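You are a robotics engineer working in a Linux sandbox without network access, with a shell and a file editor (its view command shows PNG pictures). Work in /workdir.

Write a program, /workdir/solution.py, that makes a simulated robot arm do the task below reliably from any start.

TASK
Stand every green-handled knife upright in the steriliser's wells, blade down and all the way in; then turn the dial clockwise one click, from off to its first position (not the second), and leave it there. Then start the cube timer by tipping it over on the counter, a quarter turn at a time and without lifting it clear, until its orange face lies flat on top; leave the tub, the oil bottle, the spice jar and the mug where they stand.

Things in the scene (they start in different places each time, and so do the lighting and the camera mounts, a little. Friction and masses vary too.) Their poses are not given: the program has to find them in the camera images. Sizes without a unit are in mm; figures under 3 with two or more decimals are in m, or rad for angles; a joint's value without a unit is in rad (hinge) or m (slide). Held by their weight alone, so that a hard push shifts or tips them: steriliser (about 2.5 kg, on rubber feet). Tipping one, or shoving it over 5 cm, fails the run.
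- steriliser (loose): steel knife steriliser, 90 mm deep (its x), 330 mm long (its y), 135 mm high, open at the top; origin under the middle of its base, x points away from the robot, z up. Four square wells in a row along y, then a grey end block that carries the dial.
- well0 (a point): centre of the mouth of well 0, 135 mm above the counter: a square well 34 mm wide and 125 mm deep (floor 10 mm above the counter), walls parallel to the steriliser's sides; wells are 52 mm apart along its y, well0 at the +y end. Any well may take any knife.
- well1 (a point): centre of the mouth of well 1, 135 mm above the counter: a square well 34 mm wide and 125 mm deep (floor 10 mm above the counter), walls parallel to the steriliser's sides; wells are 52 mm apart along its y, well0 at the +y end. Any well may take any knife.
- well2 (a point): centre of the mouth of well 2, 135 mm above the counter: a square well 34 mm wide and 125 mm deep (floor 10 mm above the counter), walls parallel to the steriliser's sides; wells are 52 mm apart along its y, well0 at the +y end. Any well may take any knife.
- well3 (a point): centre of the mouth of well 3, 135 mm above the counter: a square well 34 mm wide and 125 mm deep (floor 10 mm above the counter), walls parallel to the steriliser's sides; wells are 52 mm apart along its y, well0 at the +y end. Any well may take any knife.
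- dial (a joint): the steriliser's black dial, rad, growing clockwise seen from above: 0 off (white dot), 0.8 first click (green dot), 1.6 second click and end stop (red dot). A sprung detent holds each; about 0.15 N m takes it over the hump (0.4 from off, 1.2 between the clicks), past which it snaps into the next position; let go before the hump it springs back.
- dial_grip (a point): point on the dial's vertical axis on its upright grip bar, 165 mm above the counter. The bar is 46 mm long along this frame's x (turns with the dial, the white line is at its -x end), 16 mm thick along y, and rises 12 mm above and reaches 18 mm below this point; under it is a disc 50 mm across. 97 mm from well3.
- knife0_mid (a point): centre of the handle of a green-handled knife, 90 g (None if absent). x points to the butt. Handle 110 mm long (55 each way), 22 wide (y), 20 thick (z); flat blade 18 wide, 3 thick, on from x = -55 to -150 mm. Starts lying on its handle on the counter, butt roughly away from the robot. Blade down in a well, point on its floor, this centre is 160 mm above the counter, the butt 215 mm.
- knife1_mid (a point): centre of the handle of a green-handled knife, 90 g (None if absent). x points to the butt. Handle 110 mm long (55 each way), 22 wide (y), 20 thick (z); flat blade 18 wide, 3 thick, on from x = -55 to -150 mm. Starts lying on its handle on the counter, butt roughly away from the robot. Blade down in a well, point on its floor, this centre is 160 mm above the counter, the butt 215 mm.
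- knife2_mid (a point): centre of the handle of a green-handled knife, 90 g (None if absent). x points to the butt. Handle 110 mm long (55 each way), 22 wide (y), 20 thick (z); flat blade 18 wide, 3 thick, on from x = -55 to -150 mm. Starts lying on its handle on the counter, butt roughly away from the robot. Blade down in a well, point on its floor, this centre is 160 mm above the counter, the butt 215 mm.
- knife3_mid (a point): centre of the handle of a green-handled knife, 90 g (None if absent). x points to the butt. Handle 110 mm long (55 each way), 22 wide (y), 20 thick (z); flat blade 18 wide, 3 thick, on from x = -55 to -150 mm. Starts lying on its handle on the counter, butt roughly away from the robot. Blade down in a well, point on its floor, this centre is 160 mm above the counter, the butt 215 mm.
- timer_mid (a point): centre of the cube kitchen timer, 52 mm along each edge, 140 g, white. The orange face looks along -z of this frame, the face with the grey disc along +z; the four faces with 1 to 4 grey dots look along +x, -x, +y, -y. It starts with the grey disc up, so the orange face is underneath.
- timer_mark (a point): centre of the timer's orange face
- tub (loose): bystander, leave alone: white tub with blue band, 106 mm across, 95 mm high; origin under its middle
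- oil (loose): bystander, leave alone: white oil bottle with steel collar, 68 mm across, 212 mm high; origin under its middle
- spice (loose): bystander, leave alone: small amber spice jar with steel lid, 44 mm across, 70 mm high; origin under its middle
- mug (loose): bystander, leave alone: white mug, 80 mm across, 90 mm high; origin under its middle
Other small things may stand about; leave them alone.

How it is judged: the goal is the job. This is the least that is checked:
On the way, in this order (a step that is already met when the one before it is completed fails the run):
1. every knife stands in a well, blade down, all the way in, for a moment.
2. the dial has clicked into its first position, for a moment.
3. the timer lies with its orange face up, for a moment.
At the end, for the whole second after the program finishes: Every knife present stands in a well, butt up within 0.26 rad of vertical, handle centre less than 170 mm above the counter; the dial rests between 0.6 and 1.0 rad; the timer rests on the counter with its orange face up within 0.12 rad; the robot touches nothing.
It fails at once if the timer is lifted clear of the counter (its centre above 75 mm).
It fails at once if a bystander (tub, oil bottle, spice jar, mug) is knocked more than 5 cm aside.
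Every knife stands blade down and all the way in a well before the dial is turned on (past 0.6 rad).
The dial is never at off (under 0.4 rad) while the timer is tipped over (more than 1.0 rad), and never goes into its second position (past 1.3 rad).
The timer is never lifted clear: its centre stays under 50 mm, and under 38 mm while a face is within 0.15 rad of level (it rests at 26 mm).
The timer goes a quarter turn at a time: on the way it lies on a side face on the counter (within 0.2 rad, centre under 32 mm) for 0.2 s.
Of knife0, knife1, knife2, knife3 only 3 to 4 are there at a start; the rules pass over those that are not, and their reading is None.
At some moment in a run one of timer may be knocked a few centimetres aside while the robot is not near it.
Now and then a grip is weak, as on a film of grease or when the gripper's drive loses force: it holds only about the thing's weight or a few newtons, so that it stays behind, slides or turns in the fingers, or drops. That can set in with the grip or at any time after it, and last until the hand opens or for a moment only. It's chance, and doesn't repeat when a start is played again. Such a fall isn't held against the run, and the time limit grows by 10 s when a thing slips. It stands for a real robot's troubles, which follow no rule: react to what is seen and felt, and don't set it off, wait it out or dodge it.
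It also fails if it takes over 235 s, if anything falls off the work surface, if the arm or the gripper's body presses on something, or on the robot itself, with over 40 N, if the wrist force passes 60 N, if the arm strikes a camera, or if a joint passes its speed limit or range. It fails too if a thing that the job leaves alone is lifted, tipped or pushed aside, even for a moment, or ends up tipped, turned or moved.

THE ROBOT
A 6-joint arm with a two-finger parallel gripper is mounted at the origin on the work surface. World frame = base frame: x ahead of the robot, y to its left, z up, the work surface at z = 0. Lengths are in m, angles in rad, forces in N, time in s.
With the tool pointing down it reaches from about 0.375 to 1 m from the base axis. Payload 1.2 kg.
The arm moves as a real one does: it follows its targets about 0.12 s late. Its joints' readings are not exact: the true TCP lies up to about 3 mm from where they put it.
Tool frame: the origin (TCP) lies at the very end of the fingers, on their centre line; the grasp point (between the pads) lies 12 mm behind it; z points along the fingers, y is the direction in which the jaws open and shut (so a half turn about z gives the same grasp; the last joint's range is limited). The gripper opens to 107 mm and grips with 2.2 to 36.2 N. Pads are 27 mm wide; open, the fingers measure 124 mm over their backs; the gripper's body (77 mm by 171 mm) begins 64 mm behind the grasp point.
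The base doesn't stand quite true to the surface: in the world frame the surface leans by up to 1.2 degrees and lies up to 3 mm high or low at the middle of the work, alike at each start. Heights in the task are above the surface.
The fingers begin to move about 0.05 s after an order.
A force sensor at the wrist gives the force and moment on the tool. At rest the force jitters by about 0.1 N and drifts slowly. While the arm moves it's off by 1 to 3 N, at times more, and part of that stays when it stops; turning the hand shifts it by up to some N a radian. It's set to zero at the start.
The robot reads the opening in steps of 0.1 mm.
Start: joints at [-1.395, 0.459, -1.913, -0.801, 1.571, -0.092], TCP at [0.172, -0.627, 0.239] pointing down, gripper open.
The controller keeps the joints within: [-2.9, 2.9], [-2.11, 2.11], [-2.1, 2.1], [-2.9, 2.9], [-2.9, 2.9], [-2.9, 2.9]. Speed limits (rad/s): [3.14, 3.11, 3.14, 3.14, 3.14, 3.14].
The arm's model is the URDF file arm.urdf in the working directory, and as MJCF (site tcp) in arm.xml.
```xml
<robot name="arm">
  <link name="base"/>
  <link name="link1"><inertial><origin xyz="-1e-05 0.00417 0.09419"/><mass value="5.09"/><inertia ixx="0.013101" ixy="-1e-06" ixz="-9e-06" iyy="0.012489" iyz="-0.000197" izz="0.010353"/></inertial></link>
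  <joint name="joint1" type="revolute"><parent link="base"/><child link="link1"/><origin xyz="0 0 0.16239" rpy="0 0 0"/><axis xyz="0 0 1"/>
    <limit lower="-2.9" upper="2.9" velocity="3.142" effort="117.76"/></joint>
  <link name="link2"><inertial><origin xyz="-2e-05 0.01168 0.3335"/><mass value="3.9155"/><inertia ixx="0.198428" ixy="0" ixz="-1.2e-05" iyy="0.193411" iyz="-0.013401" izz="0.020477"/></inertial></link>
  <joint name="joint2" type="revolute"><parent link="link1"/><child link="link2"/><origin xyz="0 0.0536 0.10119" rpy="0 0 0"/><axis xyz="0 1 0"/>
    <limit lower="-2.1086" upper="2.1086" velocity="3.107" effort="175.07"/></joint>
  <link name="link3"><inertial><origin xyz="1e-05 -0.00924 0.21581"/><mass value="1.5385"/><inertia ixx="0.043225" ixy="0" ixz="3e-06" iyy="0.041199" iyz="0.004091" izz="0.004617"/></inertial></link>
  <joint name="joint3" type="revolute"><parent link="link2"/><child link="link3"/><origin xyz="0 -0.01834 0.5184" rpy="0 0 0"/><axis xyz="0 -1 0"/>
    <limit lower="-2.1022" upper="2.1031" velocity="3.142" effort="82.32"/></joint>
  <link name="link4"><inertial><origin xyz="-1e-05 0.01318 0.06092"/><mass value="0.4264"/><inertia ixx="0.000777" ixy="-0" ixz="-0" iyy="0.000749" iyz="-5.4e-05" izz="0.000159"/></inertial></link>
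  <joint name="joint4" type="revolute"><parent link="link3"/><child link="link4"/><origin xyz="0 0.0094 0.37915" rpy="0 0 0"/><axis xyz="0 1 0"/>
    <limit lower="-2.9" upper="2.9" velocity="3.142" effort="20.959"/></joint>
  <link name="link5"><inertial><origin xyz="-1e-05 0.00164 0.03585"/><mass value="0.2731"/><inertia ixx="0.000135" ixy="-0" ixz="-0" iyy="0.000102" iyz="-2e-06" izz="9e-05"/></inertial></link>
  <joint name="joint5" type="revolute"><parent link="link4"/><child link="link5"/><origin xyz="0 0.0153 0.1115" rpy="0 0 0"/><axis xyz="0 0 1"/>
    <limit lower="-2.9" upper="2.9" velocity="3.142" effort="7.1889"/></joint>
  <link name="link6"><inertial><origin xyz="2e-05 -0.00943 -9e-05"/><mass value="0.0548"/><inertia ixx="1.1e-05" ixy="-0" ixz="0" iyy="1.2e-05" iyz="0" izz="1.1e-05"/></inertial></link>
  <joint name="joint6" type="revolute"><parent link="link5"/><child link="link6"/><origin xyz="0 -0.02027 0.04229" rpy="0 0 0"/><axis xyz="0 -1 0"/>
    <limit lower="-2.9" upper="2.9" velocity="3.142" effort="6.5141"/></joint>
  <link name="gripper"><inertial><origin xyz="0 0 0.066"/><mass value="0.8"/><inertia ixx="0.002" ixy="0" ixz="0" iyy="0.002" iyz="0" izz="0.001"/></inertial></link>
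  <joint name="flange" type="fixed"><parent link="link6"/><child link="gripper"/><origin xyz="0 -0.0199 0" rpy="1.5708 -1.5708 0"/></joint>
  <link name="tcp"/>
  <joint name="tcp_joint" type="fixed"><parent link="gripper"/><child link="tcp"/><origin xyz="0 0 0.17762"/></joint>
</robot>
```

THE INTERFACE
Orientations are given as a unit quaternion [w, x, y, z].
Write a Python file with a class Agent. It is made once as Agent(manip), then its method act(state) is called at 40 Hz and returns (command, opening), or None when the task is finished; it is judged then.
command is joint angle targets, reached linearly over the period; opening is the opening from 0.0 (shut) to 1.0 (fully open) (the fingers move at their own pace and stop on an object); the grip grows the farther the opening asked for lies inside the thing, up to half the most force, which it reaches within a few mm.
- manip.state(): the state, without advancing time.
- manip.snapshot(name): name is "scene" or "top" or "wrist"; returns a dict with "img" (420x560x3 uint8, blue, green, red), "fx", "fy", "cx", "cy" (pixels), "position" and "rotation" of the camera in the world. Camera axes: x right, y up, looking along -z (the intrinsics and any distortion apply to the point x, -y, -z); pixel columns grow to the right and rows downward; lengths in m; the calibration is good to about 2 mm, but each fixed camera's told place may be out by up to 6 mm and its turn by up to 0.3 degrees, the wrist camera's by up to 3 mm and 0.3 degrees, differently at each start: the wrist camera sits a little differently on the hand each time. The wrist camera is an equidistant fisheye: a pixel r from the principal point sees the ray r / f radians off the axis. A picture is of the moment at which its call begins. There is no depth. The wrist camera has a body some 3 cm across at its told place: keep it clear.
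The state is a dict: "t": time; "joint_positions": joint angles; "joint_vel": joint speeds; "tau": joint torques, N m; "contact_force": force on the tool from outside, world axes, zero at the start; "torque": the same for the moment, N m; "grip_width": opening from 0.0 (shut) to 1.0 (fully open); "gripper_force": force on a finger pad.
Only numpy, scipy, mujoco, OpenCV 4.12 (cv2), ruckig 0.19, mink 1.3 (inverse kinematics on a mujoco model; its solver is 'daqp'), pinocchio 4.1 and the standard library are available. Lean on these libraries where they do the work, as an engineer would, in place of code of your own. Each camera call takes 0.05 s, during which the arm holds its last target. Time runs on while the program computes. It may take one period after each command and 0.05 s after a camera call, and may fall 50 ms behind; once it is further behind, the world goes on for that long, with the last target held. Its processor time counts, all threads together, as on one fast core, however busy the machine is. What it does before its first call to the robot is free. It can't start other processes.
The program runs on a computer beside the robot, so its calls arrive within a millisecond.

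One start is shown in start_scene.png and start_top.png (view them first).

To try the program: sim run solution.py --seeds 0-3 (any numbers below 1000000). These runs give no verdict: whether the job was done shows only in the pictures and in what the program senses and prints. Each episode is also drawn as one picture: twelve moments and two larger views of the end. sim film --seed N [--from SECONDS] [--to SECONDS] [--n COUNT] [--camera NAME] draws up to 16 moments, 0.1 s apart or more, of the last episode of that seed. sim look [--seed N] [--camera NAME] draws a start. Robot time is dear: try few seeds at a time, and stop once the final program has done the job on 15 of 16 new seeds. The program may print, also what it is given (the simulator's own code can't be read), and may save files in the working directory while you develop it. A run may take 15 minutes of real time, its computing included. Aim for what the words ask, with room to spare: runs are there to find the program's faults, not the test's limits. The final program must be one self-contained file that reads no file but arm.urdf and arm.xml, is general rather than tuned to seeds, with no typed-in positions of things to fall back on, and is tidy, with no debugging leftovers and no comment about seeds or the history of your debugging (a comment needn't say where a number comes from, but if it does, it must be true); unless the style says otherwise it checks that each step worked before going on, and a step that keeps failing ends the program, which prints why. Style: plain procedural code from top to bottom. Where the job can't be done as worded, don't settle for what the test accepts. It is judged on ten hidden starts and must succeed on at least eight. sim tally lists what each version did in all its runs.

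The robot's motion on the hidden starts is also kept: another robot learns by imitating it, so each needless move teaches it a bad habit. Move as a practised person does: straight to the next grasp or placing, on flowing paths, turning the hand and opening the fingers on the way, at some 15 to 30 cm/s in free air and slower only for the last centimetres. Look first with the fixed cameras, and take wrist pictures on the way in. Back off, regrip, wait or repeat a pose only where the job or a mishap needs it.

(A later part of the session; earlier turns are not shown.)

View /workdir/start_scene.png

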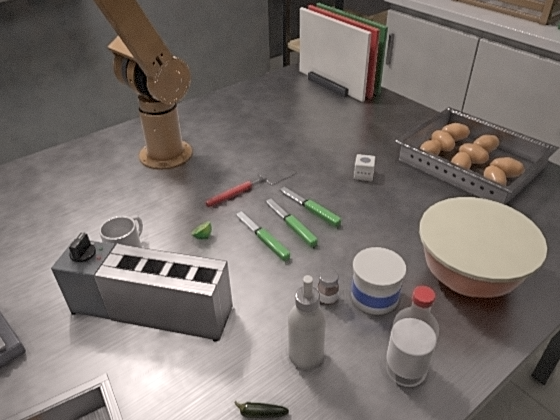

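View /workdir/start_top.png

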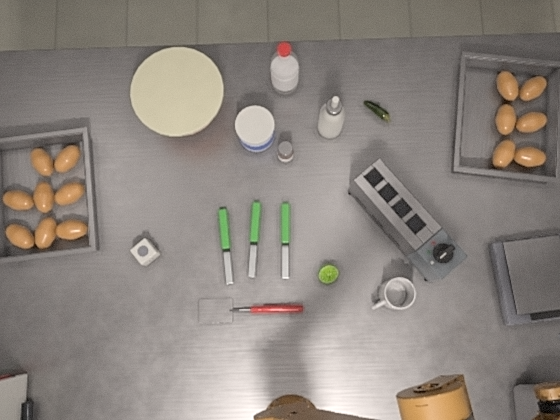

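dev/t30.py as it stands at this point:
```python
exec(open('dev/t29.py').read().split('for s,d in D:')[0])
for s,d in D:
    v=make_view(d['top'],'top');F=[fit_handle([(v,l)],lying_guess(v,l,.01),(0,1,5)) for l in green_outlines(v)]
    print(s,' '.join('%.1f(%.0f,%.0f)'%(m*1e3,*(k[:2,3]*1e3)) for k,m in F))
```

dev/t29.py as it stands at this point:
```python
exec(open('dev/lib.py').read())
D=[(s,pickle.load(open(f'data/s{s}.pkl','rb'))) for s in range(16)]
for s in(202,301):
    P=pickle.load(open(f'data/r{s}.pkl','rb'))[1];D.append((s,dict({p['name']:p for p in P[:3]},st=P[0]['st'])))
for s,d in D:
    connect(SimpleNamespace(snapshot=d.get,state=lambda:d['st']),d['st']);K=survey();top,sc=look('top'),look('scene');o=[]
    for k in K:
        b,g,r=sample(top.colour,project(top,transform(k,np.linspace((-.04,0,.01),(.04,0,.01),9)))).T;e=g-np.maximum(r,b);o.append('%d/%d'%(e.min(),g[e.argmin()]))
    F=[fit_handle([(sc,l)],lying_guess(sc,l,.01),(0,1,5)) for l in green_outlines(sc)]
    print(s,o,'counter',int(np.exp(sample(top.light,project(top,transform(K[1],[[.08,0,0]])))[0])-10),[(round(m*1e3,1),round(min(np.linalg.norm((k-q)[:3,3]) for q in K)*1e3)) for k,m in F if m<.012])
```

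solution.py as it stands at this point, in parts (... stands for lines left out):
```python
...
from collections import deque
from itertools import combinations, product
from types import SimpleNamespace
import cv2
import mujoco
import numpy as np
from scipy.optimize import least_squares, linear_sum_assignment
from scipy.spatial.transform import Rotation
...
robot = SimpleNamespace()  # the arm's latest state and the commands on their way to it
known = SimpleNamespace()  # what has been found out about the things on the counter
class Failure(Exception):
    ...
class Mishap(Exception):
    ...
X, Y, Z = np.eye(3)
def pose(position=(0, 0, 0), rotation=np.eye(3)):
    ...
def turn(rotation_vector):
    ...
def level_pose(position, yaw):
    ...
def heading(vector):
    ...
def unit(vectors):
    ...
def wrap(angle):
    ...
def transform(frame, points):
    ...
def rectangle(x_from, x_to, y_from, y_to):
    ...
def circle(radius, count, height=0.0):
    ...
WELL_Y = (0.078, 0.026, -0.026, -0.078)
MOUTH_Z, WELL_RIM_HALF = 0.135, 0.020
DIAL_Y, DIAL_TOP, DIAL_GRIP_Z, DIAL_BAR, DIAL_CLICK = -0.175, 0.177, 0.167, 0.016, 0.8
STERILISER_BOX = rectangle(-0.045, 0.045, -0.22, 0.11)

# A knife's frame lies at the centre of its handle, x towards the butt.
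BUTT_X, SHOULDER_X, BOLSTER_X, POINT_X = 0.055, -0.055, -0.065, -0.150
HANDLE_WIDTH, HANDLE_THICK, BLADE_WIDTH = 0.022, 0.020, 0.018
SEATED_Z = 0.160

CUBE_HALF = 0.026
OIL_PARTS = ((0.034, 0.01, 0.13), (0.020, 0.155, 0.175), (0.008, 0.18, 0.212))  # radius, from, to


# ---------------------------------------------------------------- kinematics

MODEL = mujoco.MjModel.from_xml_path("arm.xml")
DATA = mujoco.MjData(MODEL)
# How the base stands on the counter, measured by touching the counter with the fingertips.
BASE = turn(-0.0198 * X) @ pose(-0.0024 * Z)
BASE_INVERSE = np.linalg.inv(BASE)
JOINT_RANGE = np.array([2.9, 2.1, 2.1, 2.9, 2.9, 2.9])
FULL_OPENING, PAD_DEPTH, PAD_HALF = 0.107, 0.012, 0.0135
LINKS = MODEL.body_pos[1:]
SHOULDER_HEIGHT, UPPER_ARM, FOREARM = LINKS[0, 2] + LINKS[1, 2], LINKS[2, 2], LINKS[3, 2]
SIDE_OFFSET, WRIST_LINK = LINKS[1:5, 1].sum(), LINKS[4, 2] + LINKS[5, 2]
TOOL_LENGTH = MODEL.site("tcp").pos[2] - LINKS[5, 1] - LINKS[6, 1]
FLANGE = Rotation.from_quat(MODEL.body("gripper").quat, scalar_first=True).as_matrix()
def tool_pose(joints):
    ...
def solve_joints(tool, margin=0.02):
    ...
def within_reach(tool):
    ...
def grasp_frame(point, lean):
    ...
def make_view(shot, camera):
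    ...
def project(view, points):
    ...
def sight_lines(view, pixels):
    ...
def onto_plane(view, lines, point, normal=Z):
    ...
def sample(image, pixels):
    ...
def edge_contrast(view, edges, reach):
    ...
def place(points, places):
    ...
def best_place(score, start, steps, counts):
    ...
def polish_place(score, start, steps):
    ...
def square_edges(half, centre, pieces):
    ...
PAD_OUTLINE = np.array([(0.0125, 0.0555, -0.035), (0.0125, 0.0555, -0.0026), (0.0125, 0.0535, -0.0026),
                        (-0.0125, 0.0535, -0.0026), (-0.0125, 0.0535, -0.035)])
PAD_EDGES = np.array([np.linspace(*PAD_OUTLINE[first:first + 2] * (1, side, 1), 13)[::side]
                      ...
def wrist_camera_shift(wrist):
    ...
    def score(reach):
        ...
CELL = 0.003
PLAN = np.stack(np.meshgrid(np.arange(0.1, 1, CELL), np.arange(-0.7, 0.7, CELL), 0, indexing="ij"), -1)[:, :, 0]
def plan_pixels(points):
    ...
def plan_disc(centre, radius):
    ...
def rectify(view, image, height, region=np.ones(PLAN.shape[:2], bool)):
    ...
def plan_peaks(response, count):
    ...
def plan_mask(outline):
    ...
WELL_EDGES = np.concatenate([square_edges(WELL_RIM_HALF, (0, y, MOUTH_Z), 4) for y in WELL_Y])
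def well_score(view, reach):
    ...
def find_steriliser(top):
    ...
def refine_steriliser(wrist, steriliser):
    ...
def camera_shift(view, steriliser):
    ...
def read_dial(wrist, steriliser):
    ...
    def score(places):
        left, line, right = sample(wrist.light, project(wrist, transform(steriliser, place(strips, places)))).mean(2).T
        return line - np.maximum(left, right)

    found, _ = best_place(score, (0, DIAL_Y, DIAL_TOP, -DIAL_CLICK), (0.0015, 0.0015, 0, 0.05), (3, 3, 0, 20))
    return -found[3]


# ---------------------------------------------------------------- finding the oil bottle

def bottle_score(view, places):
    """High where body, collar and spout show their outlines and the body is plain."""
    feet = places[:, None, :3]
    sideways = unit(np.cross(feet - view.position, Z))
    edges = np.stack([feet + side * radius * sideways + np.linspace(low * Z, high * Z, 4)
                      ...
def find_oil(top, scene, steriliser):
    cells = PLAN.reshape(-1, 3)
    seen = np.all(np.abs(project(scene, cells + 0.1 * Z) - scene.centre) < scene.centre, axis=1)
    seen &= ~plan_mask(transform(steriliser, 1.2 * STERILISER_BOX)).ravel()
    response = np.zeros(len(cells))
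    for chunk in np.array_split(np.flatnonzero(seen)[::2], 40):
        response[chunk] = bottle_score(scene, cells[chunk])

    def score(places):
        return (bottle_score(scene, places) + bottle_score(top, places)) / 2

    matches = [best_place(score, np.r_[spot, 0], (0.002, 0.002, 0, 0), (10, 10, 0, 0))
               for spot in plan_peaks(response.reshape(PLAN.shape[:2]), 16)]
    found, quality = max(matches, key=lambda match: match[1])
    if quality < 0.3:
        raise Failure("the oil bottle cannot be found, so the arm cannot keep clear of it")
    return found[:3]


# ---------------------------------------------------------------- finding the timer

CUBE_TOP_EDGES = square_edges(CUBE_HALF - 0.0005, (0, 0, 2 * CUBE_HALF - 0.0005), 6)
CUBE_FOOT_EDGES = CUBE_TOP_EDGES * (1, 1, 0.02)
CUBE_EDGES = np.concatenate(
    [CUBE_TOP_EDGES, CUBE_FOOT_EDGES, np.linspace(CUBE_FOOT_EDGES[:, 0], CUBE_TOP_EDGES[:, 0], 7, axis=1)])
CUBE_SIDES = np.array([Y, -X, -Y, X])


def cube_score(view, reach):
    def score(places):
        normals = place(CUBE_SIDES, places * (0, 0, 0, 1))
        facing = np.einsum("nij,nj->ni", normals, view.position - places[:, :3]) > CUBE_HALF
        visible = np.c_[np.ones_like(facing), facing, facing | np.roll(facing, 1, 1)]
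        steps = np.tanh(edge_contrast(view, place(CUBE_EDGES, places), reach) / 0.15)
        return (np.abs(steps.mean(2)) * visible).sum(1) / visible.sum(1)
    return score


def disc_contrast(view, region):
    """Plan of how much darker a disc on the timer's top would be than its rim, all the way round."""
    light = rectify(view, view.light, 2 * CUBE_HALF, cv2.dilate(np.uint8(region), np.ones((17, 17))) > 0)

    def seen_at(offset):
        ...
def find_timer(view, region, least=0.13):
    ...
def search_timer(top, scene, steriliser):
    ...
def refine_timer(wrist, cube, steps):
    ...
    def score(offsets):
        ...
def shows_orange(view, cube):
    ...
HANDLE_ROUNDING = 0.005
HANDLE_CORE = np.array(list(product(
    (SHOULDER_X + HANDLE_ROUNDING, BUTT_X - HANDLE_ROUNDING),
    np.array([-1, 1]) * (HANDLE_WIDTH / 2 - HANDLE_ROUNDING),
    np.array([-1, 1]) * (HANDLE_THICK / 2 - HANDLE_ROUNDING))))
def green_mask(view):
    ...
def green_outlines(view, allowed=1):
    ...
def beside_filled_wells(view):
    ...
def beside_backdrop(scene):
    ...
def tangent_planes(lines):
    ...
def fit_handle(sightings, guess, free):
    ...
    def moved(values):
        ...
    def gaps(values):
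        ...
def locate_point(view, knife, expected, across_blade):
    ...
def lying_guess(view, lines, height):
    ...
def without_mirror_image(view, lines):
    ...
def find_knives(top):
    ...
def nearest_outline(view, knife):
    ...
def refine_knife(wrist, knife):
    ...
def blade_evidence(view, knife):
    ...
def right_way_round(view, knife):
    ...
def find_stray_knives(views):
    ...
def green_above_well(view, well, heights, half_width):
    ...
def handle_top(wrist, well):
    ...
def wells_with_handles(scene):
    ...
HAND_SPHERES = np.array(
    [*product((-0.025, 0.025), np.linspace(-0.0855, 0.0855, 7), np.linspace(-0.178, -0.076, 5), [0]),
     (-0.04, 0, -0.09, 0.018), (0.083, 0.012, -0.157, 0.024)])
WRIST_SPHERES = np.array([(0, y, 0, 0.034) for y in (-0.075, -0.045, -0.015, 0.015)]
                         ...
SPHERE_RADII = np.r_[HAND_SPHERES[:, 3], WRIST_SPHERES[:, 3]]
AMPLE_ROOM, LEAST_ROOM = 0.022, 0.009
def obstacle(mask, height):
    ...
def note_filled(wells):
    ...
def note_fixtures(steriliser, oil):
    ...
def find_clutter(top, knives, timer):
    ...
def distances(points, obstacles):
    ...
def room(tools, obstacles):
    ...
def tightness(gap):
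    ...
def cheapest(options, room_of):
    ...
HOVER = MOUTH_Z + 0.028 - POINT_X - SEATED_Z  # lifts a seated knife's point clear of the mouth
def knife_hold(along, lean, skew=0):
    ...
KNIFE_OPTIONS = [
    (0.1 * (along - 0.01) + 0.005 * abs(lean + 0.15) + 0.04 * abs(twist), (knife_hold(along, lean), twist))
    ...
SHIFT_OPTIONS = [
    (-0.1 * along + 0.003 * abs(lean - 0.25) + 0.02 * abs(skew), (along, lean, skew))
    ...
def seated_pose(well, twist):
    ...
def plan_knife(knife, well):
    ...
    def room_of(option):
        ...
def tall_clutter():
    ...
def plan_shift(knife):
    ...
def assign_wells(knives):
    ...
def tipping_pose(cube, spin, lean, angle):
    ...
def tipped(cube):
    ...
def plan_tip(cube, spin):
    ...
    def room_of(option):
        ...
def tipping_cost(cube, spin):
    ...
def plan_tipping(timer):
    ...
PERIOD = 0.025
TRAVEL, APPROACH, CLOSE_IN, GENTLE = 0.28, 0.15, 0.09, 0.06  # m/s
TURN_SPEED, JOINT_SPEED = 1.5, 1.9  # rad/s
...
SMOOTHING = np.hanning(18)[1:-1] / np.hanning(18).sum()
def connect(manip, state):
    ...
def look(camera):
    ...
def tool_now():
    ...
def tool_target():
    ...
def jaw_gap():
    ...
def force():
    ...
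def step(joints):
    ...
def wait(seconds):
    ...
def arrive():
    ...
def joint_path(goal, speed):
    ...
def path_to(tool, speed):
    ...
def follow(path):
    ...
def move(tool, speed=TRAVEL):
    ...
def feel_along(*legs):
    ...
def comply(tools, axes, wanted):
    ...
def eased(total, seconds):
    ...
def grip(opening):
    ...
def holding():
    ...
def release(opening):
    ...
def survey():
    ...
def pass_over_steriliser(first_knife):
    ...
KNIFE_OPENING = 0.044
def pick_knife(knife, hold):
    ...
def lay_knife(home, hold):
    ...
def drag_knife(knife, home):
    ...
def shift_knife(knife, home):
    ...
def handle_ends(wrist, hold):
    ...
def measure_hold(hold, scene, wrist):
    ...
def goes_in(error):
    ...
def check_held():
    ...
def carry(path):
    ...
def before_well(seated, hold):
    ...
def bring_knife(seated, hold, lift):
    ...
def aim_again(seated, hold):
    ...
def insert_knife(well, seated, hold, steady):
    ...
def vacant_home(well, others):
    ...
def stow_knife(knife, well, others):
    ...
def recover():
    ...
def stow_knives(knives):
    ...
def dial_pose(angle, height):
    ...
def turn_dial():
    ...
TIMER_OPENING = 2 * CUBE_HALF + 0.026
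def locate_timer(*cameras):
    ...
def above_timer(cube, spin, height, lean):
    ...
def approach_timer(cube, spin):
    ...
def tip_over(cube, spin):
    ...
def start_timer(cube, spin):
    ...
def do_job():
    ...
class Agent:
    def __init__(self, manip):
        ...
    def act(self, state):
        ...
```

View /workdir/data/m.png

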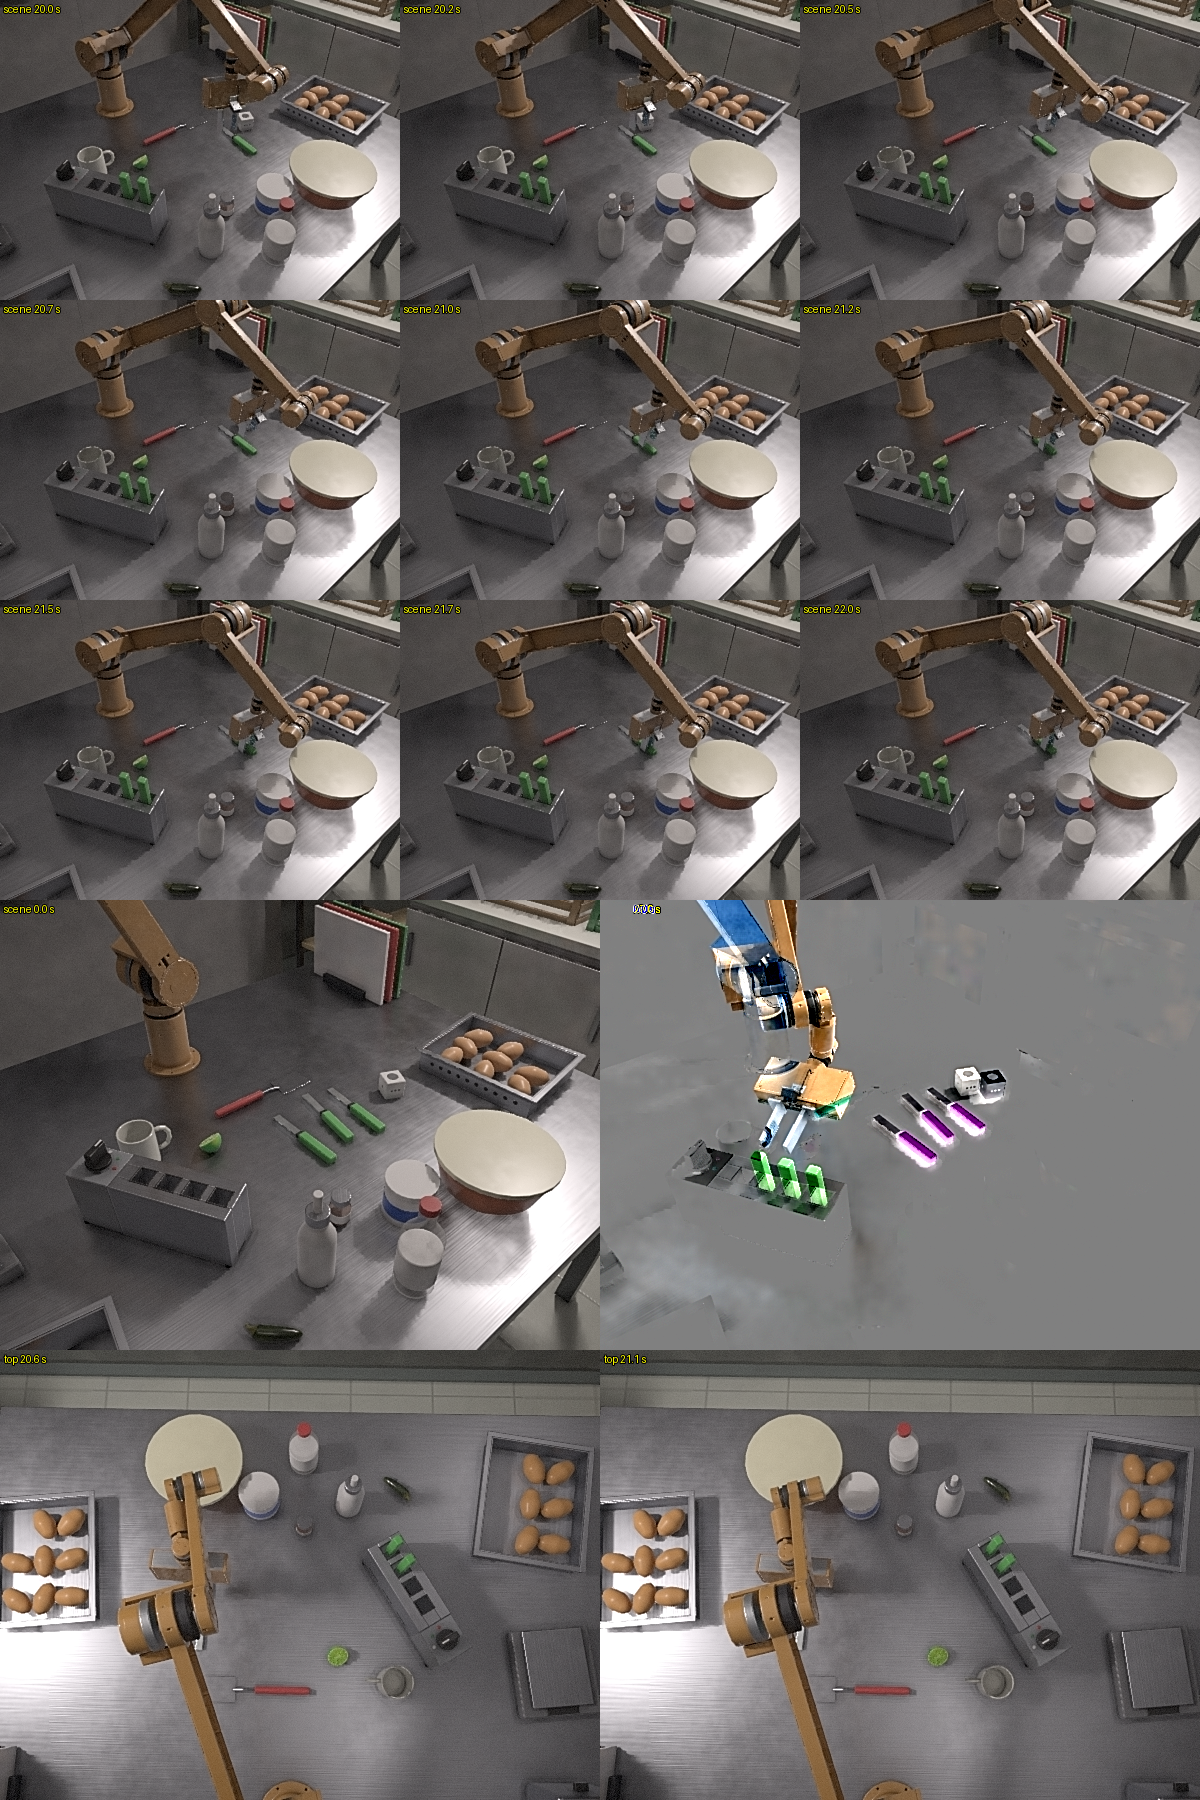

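```bash
cd /workdir && f=$(sim film --seed 414 --from 34 --to 43 --n 16 --camera scene | grep -o '/workdir.*png'); g=$(sim film --seed 414 --from 34 --to 43 --n 16 --camera top | grep -o '/workdir.*png'); python - $f $g <<'E'
import cv2,sys,numpy as np
cv2.imwrite('data/m.png',np.vstack([cv2.imread(f) for f in sys.argv[1:]]))
E
cat dev/t19.py dev/sum.py
```

View /workdir/data/m.png

```text
exec(open('dev/lib.py').read())
rng=np.random.default_rng(0);A=[]
for s in(2,3,5,13):
    d=pickle.load(open(f'data/s{s}.pkl','rb'));connect(SimpleNamespace(snapshot=d.get,state=lambda:d['st']),d['st']);survey()
    for n in range(50):
        a=rng.uniform(0,6.28);p=np.r_[rng.uniform(.42,.52),rng.uniform(.35,.39),0]+rng.uniform(0,.06)*np.array([np.cos(a),np.sin(a),0])
        c,sp=plan_tipping(level_pose(p,rng.uniform(0,1.57)));row=[s,*p[:2],np.degrees(heading(c[:,0])),sp];bad=0
        for k,cc in enumerate((c,tipped(c))):
            cost,(l,an)=plan_tip(cc,sp);row+=[np.degrees(an),1e3*room([tipping_pose(cc,sp,l,x) for x in np.linspace(0,an,7)],known.clutter)]
            if k==0:
                robot.targets.append(solve_joints(dial_pose(.8,.255)));Q=[]
                for T in(above_timer(c,sp,.13,.1),above_timer(c,sp,.07,l/2),tipping_pose(c,sp,l,0)):q=path_to(T,.28);Q+=list(q);robot.targets.append(q[-1]);bad+=len(Q)>len(q) and np.ptp(np.array(q)[:,5])>2
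                robot.targets.append(solve_joints(tipping_pose(c,sp,l,an)))
            else:
                q=path_to(tipping_pose(cc,sp,l,0),.28);Q+=list(q);bad+=np.ptp(np.array(q)[:,5])>2;robot.targets.append(solve_joints(tipping_pose(cc,sp,l,an)));q=path_to(above_timer(tipped(cc),sp,.1,-.3),.2);Q+=list(q);bad+=np.ptp(np.array(q)[:,5])>2
        g=min(r for r in(room([tool_pose(q)],known.clutter+known.obstacles) for q in Q[::2]) if r>-1)
        A.append(row+[g*1e3,bad,1e3*tipping_cost(c,sp)])
A=np.array(A);np.set_printoptions(precision=2);print(A[np.argsort(-A[:,-1])[:12]]);print(A[np.argsort(A[:,9])[:5]],A[:,10].sum(),np.unique(A[:,[5,7]].round(),return_counts=True))
exec(open('dev/lib.py').read())
np.set_printoptions(precision=1)
for s in sys.argv[1:]:
    L,P,E,K=pickle.load(open(f'data/r{s}.pkl','rb'));t=np.array([l['t'] for l in L]);T=[];C=[]
    for l in L:
        tool=tool_pose(l['joint_positions']);link=BASE@pose(DATA.body("link4").xpos,DATA.body("link4").xmat.reshape(3,3));T.append(tool[:3,3])
        c=np.r_[transform(tool,HAND_SPHERES[:,:3]),transform(link,WRIST_SPHERES[:,:3])]
        C.append([(distances(c,o)-SPHERE_RADII).min() for o in(K['obstacles'][:2],K['obstacles'][2:5],K['clutter'])]+[(c[:,2]-SPHERE_RADII).min()])
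    C=np.array(C);v=np.linalg.norm(np.diff(T,axis=0),axis=1)/np.diff(t);F=np.array([l['f'] for l in L]);gf=np.array([l['gripper_force'] for l in L])
    o=f"{s}: clear[ster,oil,clut,table] {C.min(0)*1e3} at {t[C.argmin(0)]} vmax {v.max():.2f}@{t[v.argmax()]:.0f} still {np.mean(v<.005):.2f}"
    for i,e in enumerate(e for e in E if e[1]=='comply'):
        m=(t>e[0]-1.6)&(t<=e[0])&(gf>1)
        if m.any():o+=f" dialF {np.linalg.norm(F[m,:2],axis=1).max():.1f}" if i==0 else f" fz{np.percentile(F[m,2],[0,10,50,100])}"
    print(o,'\n    ',[e[2] for e in E if e[1] in('read_dial','handle_top','err')],[e[2] for e in E if e[1]=='refine_steriliser'])
```

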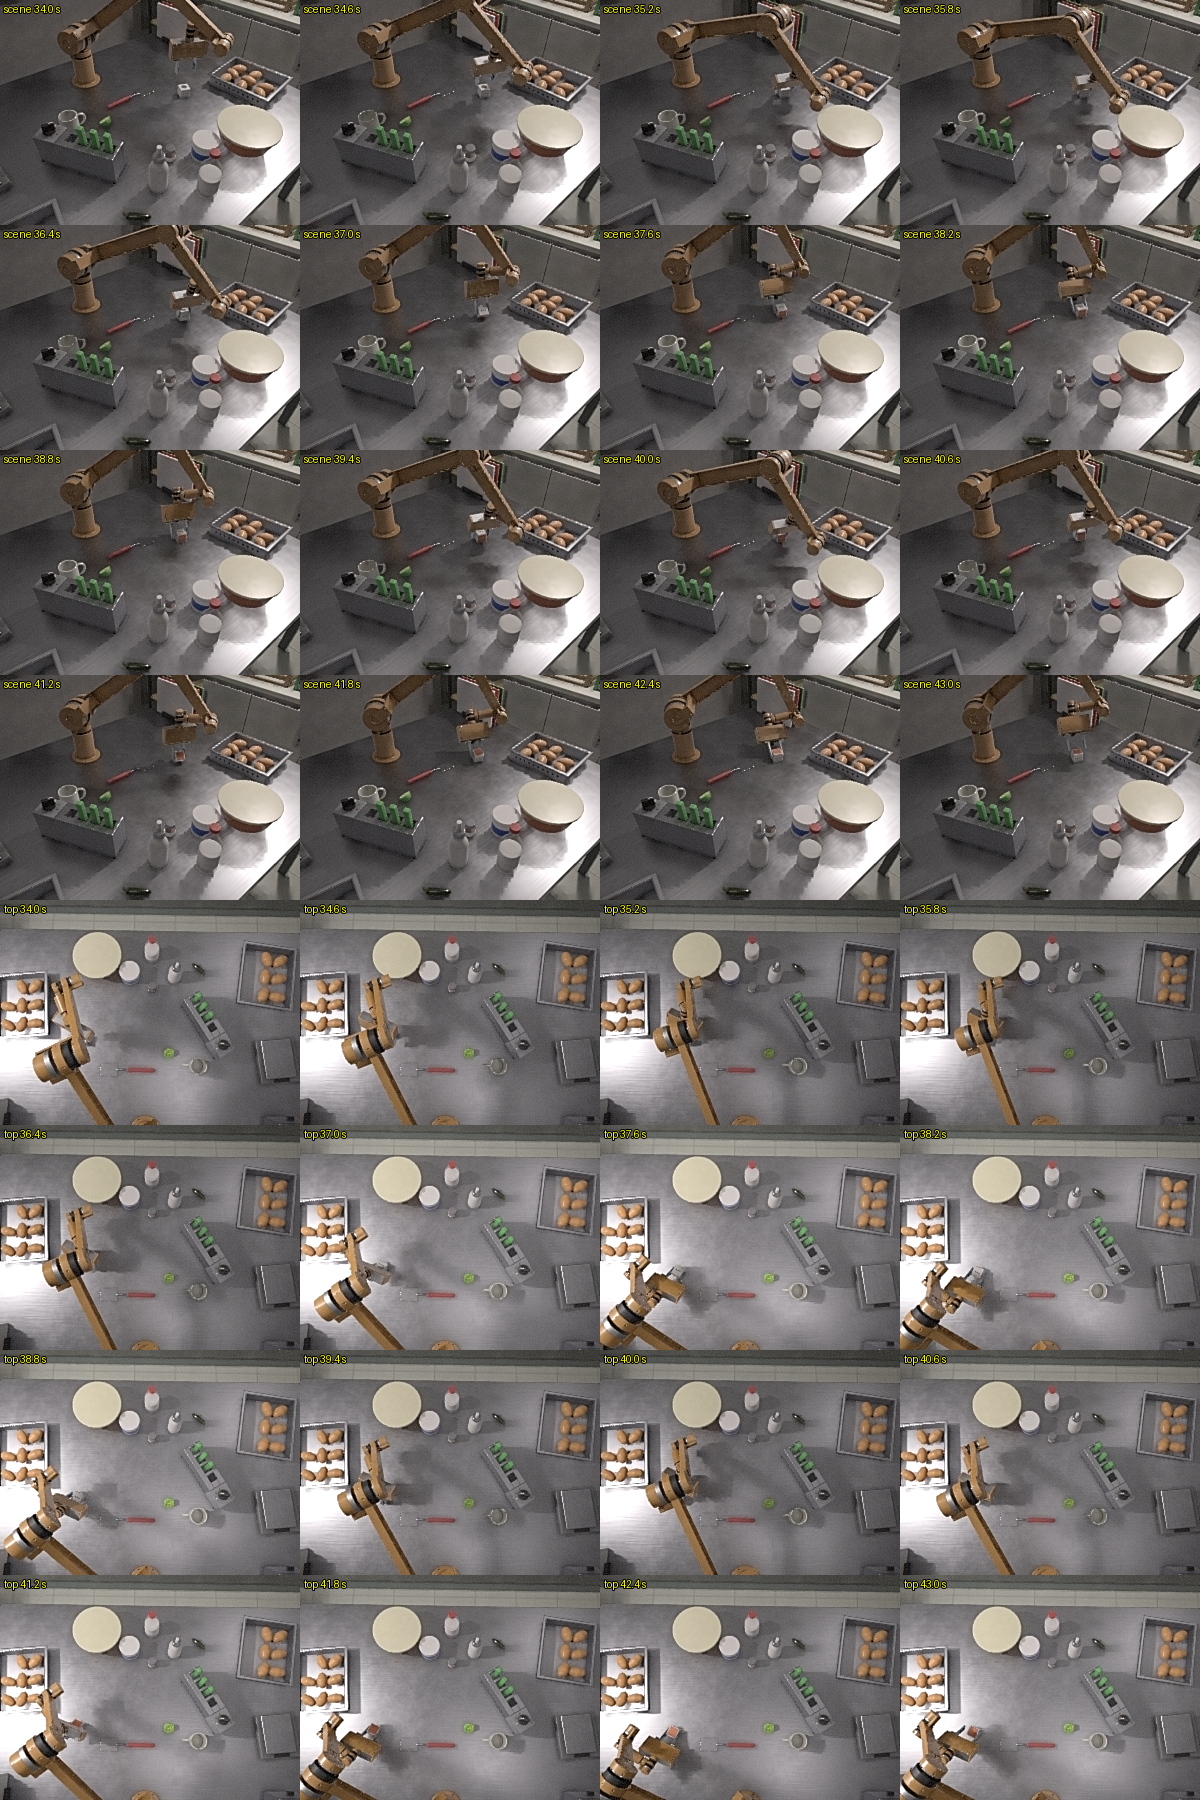

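```bash
cd /workdir && cp solution.py dev/solution_v21.py && python - <<'E'
exec(open('dev/ed.py').read())
sub('a','''# radius, from, to
''','''# radius, from, to
RIMS = ((0.053, 0.095), (0.040, 0.090), (0.125, 0.121))  # radius and height of the tub, the mug and the big bowl
''')
sub('b','- finding the oil bottle','- finding the bystanders')
sub('b','''    return found[:3]


# ---------------------------------------------------------------- finding the timer''','''    return found[:3]


def rim_response(view, radius, height):
    """Plan of the share of a level circle round each cell along which the picture shows an edge."""
    plan = rectify(view, np.log(view.colour + 10), height)
    # Squared as complex numbers, slopes count alike whichever side of the edge is the brighter.
    edges = ((cv2.Sobel(plan, -1, 1, 0) + 1j * cv2.Sobel(plan, -1, 0, 1)) ** 2).sum(2)
    edges /= np.abs(edges) + 0.05
    cells = np.arange(-int(radius / CELL) - 2, int(radius / CELL) + 3)
    offsets = cells + 1j * cells[:, None]
    ring = offsets ** 2 * (np.abs(np.abs(offsets) - radius / CELL) < 0.8)
    return sum(cv2.filter2D(part(edges), -1, part(ring) / np.abs(ring).sum(), borderType=cv2.BORDER_CONSTANT)
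               for part in (np.real, np.imag))


def find_rims(top, scene):
    """(centre, radius, height) of the round things whose rims both fixed cameras see at the same place."""
    found = []
    for radius, height in RIMS:
        response = rim_response(top, radius, height) + cv2.dilate(rim_response(scene, radius, height), np.ones((5, 5)))
        if response.max() > 0.7:
            found.append((plan_peaks(response, 1)[0], radius, height))
    return found


# ---------------------------------------------------------------- finding the timer''')
E
cat > dev/t32.py <<'E'
exec(open('dev/t29.py').read().split('for s,d in D:')[0])
ims=[]
for s,d in D:
    connect(SimpleNamespace(snapshot=d.get,state=lambda:d['st']),d['st']);K=survey();top,sc=look('top'),look('scene');o='';t=time.time()
    R=find_rims(top,sc);t=time.time()-t;im=d['scene']['img'].copy()
    for r,h in RIMS:
        a,b=rim_response(top,r,h),cv2.dilate(rim_response(sc,r,h),np.ones((5,5)));m=a+b;p=plan_peaks(m,1)[0];i=m.argmax()
        o+=' | %.2f+%.2f 2nd %.2f %s'%(a.flat[i],b.flat[i],m[~plan_disc(p,.03)].max(),p[:2].round(3))
    for c,r,h in R: cv2.polylines(im,[np.int32(project(sc,c+circle(r,40,h)).round())],1,(0,0,255),1)
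    print(s,'%.2f'%t,o);ims.append(im[120:,60:540])
mont(ims,4)
E
python dev/t32.py
```

View /workdir/data/m.png

```text
0 0.21  | 0.96+0.90 2nd 0.90 [0.784 0.098] | 0.76+0.93 2nd 1.36 [ 0.322 -0.259] | 0.70+0.63 2nd 0.57 [0.913 0.29 ]
1 0.21  | 0.92+0.69 2nd 0.87 [0.796 0.11 ] | 0.77+0.73 2nd 1.49 [ 0.322 -0.25 ] | 0.93+0.91 2nd 0.57 [0.871 0.314]
2 0.18  | 0.92+0.83 2nd 0.72 [0.811 0.104] | 0.83+0.61 2nd 1.30 [ 0.328 -0.289] | 0.81+0.74 2nd 0.54 [0.883 0.257]
3 0.24  | 0.97+0.97 2nd 0.73 [0.805 0.104] | 0.89+0.73 2nd 1.47 [ 0.355 -0.283] | 0.76+0.97 2nd 0.55 [0.871 0.287]
4 0.20  | 0.95+0.98 2nd 0.81 [0.808 0.092] | 0.63+0.90 2nd 1.44 [ 0.943 -0.007] | 0.81+0.81 2nd 0.57 [0.886 0.263]
5 0.21  | 0.97+0.88 2nd 0.80 [0.796 0.086] | 0.79+0.77 2nd 1.21 [ 0.322 -0.253] | 0.69+0.61 2nd 0.55 [0.919 0.248]
6 0.22  | 0.91+0.96 2nd 0.81 [0.793 0.104] | 0.83+0.69 2nd 1.43 [ 0.355 -0.274] | 0.85+0.87 2nd 0.60 [0.874 0.275]
7 0.20  | 0.68+0.97 2nd 0.75 [0.778 0.074] | 0.85+0.67 2nd 1.47 [ 0.34  -0.259] | 0.56+0.73 2nd 0.52 [0.907 0.281]
8 0.21  | 0.89+0.94 2nd 0.67 [0.781 0.077] | 0.45+0.71 2nd 1.02 [ 0.955 -0.019] | 0.73+0.69 2nd 0.51 [0.904 0.272]
9 0.22  | 0.97+0.87 2nd 0.95 [0.802 0.104] | 0.83+0.89 2nd 1.24 [ 0.349 -0.265] | 0.67+0.57 2nd 0.60 [0.928 0.257]
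10 0.24  | 0.95+0.75 2nd 0.84 [0.808 0.098] | 0.69+0.89 2nd 1.44 [ 0.949 -0.004] | 0.82+0.81 2nd 0.60 [0.883 0.293]
11 0.20  | 0.93+0.94 2nd 0.73 [0.772 0.107] | 0.69+0.71 2nd 1.29 [ 0.322 -0.247] | 0.69+0.70 2nd 0.50 [0.91  0.257]
12 0.21  | 0.97+0.93 2nd 0.78 [0.808 0.083] | 0.60+0.72 2nd 1.11 [ 0.937 -0.022] | 0.77+0.78 2nd 0.59 [0.895 0.269]
13 0.22  | 0.96+0.70 2nd 0.72 [0.814 0.098] | 0.82+0.69 2nd 1.12 [ 0.346 -0.25 ] | 0.64+0.42 2nd 0.53 [0.937 0.263]
14 0.20  | 0.91+0.96 2nd 0.74 [0.781 0.089] | 0.85+0.87 2nd 1.42 [ 0.325 -0.265] | 0.69+0.69 2nd 0.53 [0.919 0.302]
15 0.19  | 0.92+0.97 2nd 0.66 [0.781 0.08 ] | 0.75+0.67 2nd 1.39 [ 0.34  -0.247] | 0.81+0.80 2nd 0.52 [0.883 0.299]
202 0.21  | 0.94+0.84 2nd 0.85 [0.79  0.107] | 0.73+0.88 2nd 1.15 [ 0.331 -0.256] | 0.77+0.63 2nd 0.54 [0.898 0.305]
301 0.19  | 0.97+0.97 2nd 0.81 [0.787 0.095] | 0.79+0.83 2nd 1.57 [ 0.355 -0.277] | 0.70+0.69 2nd 0.53 [0.913 0.272]
```

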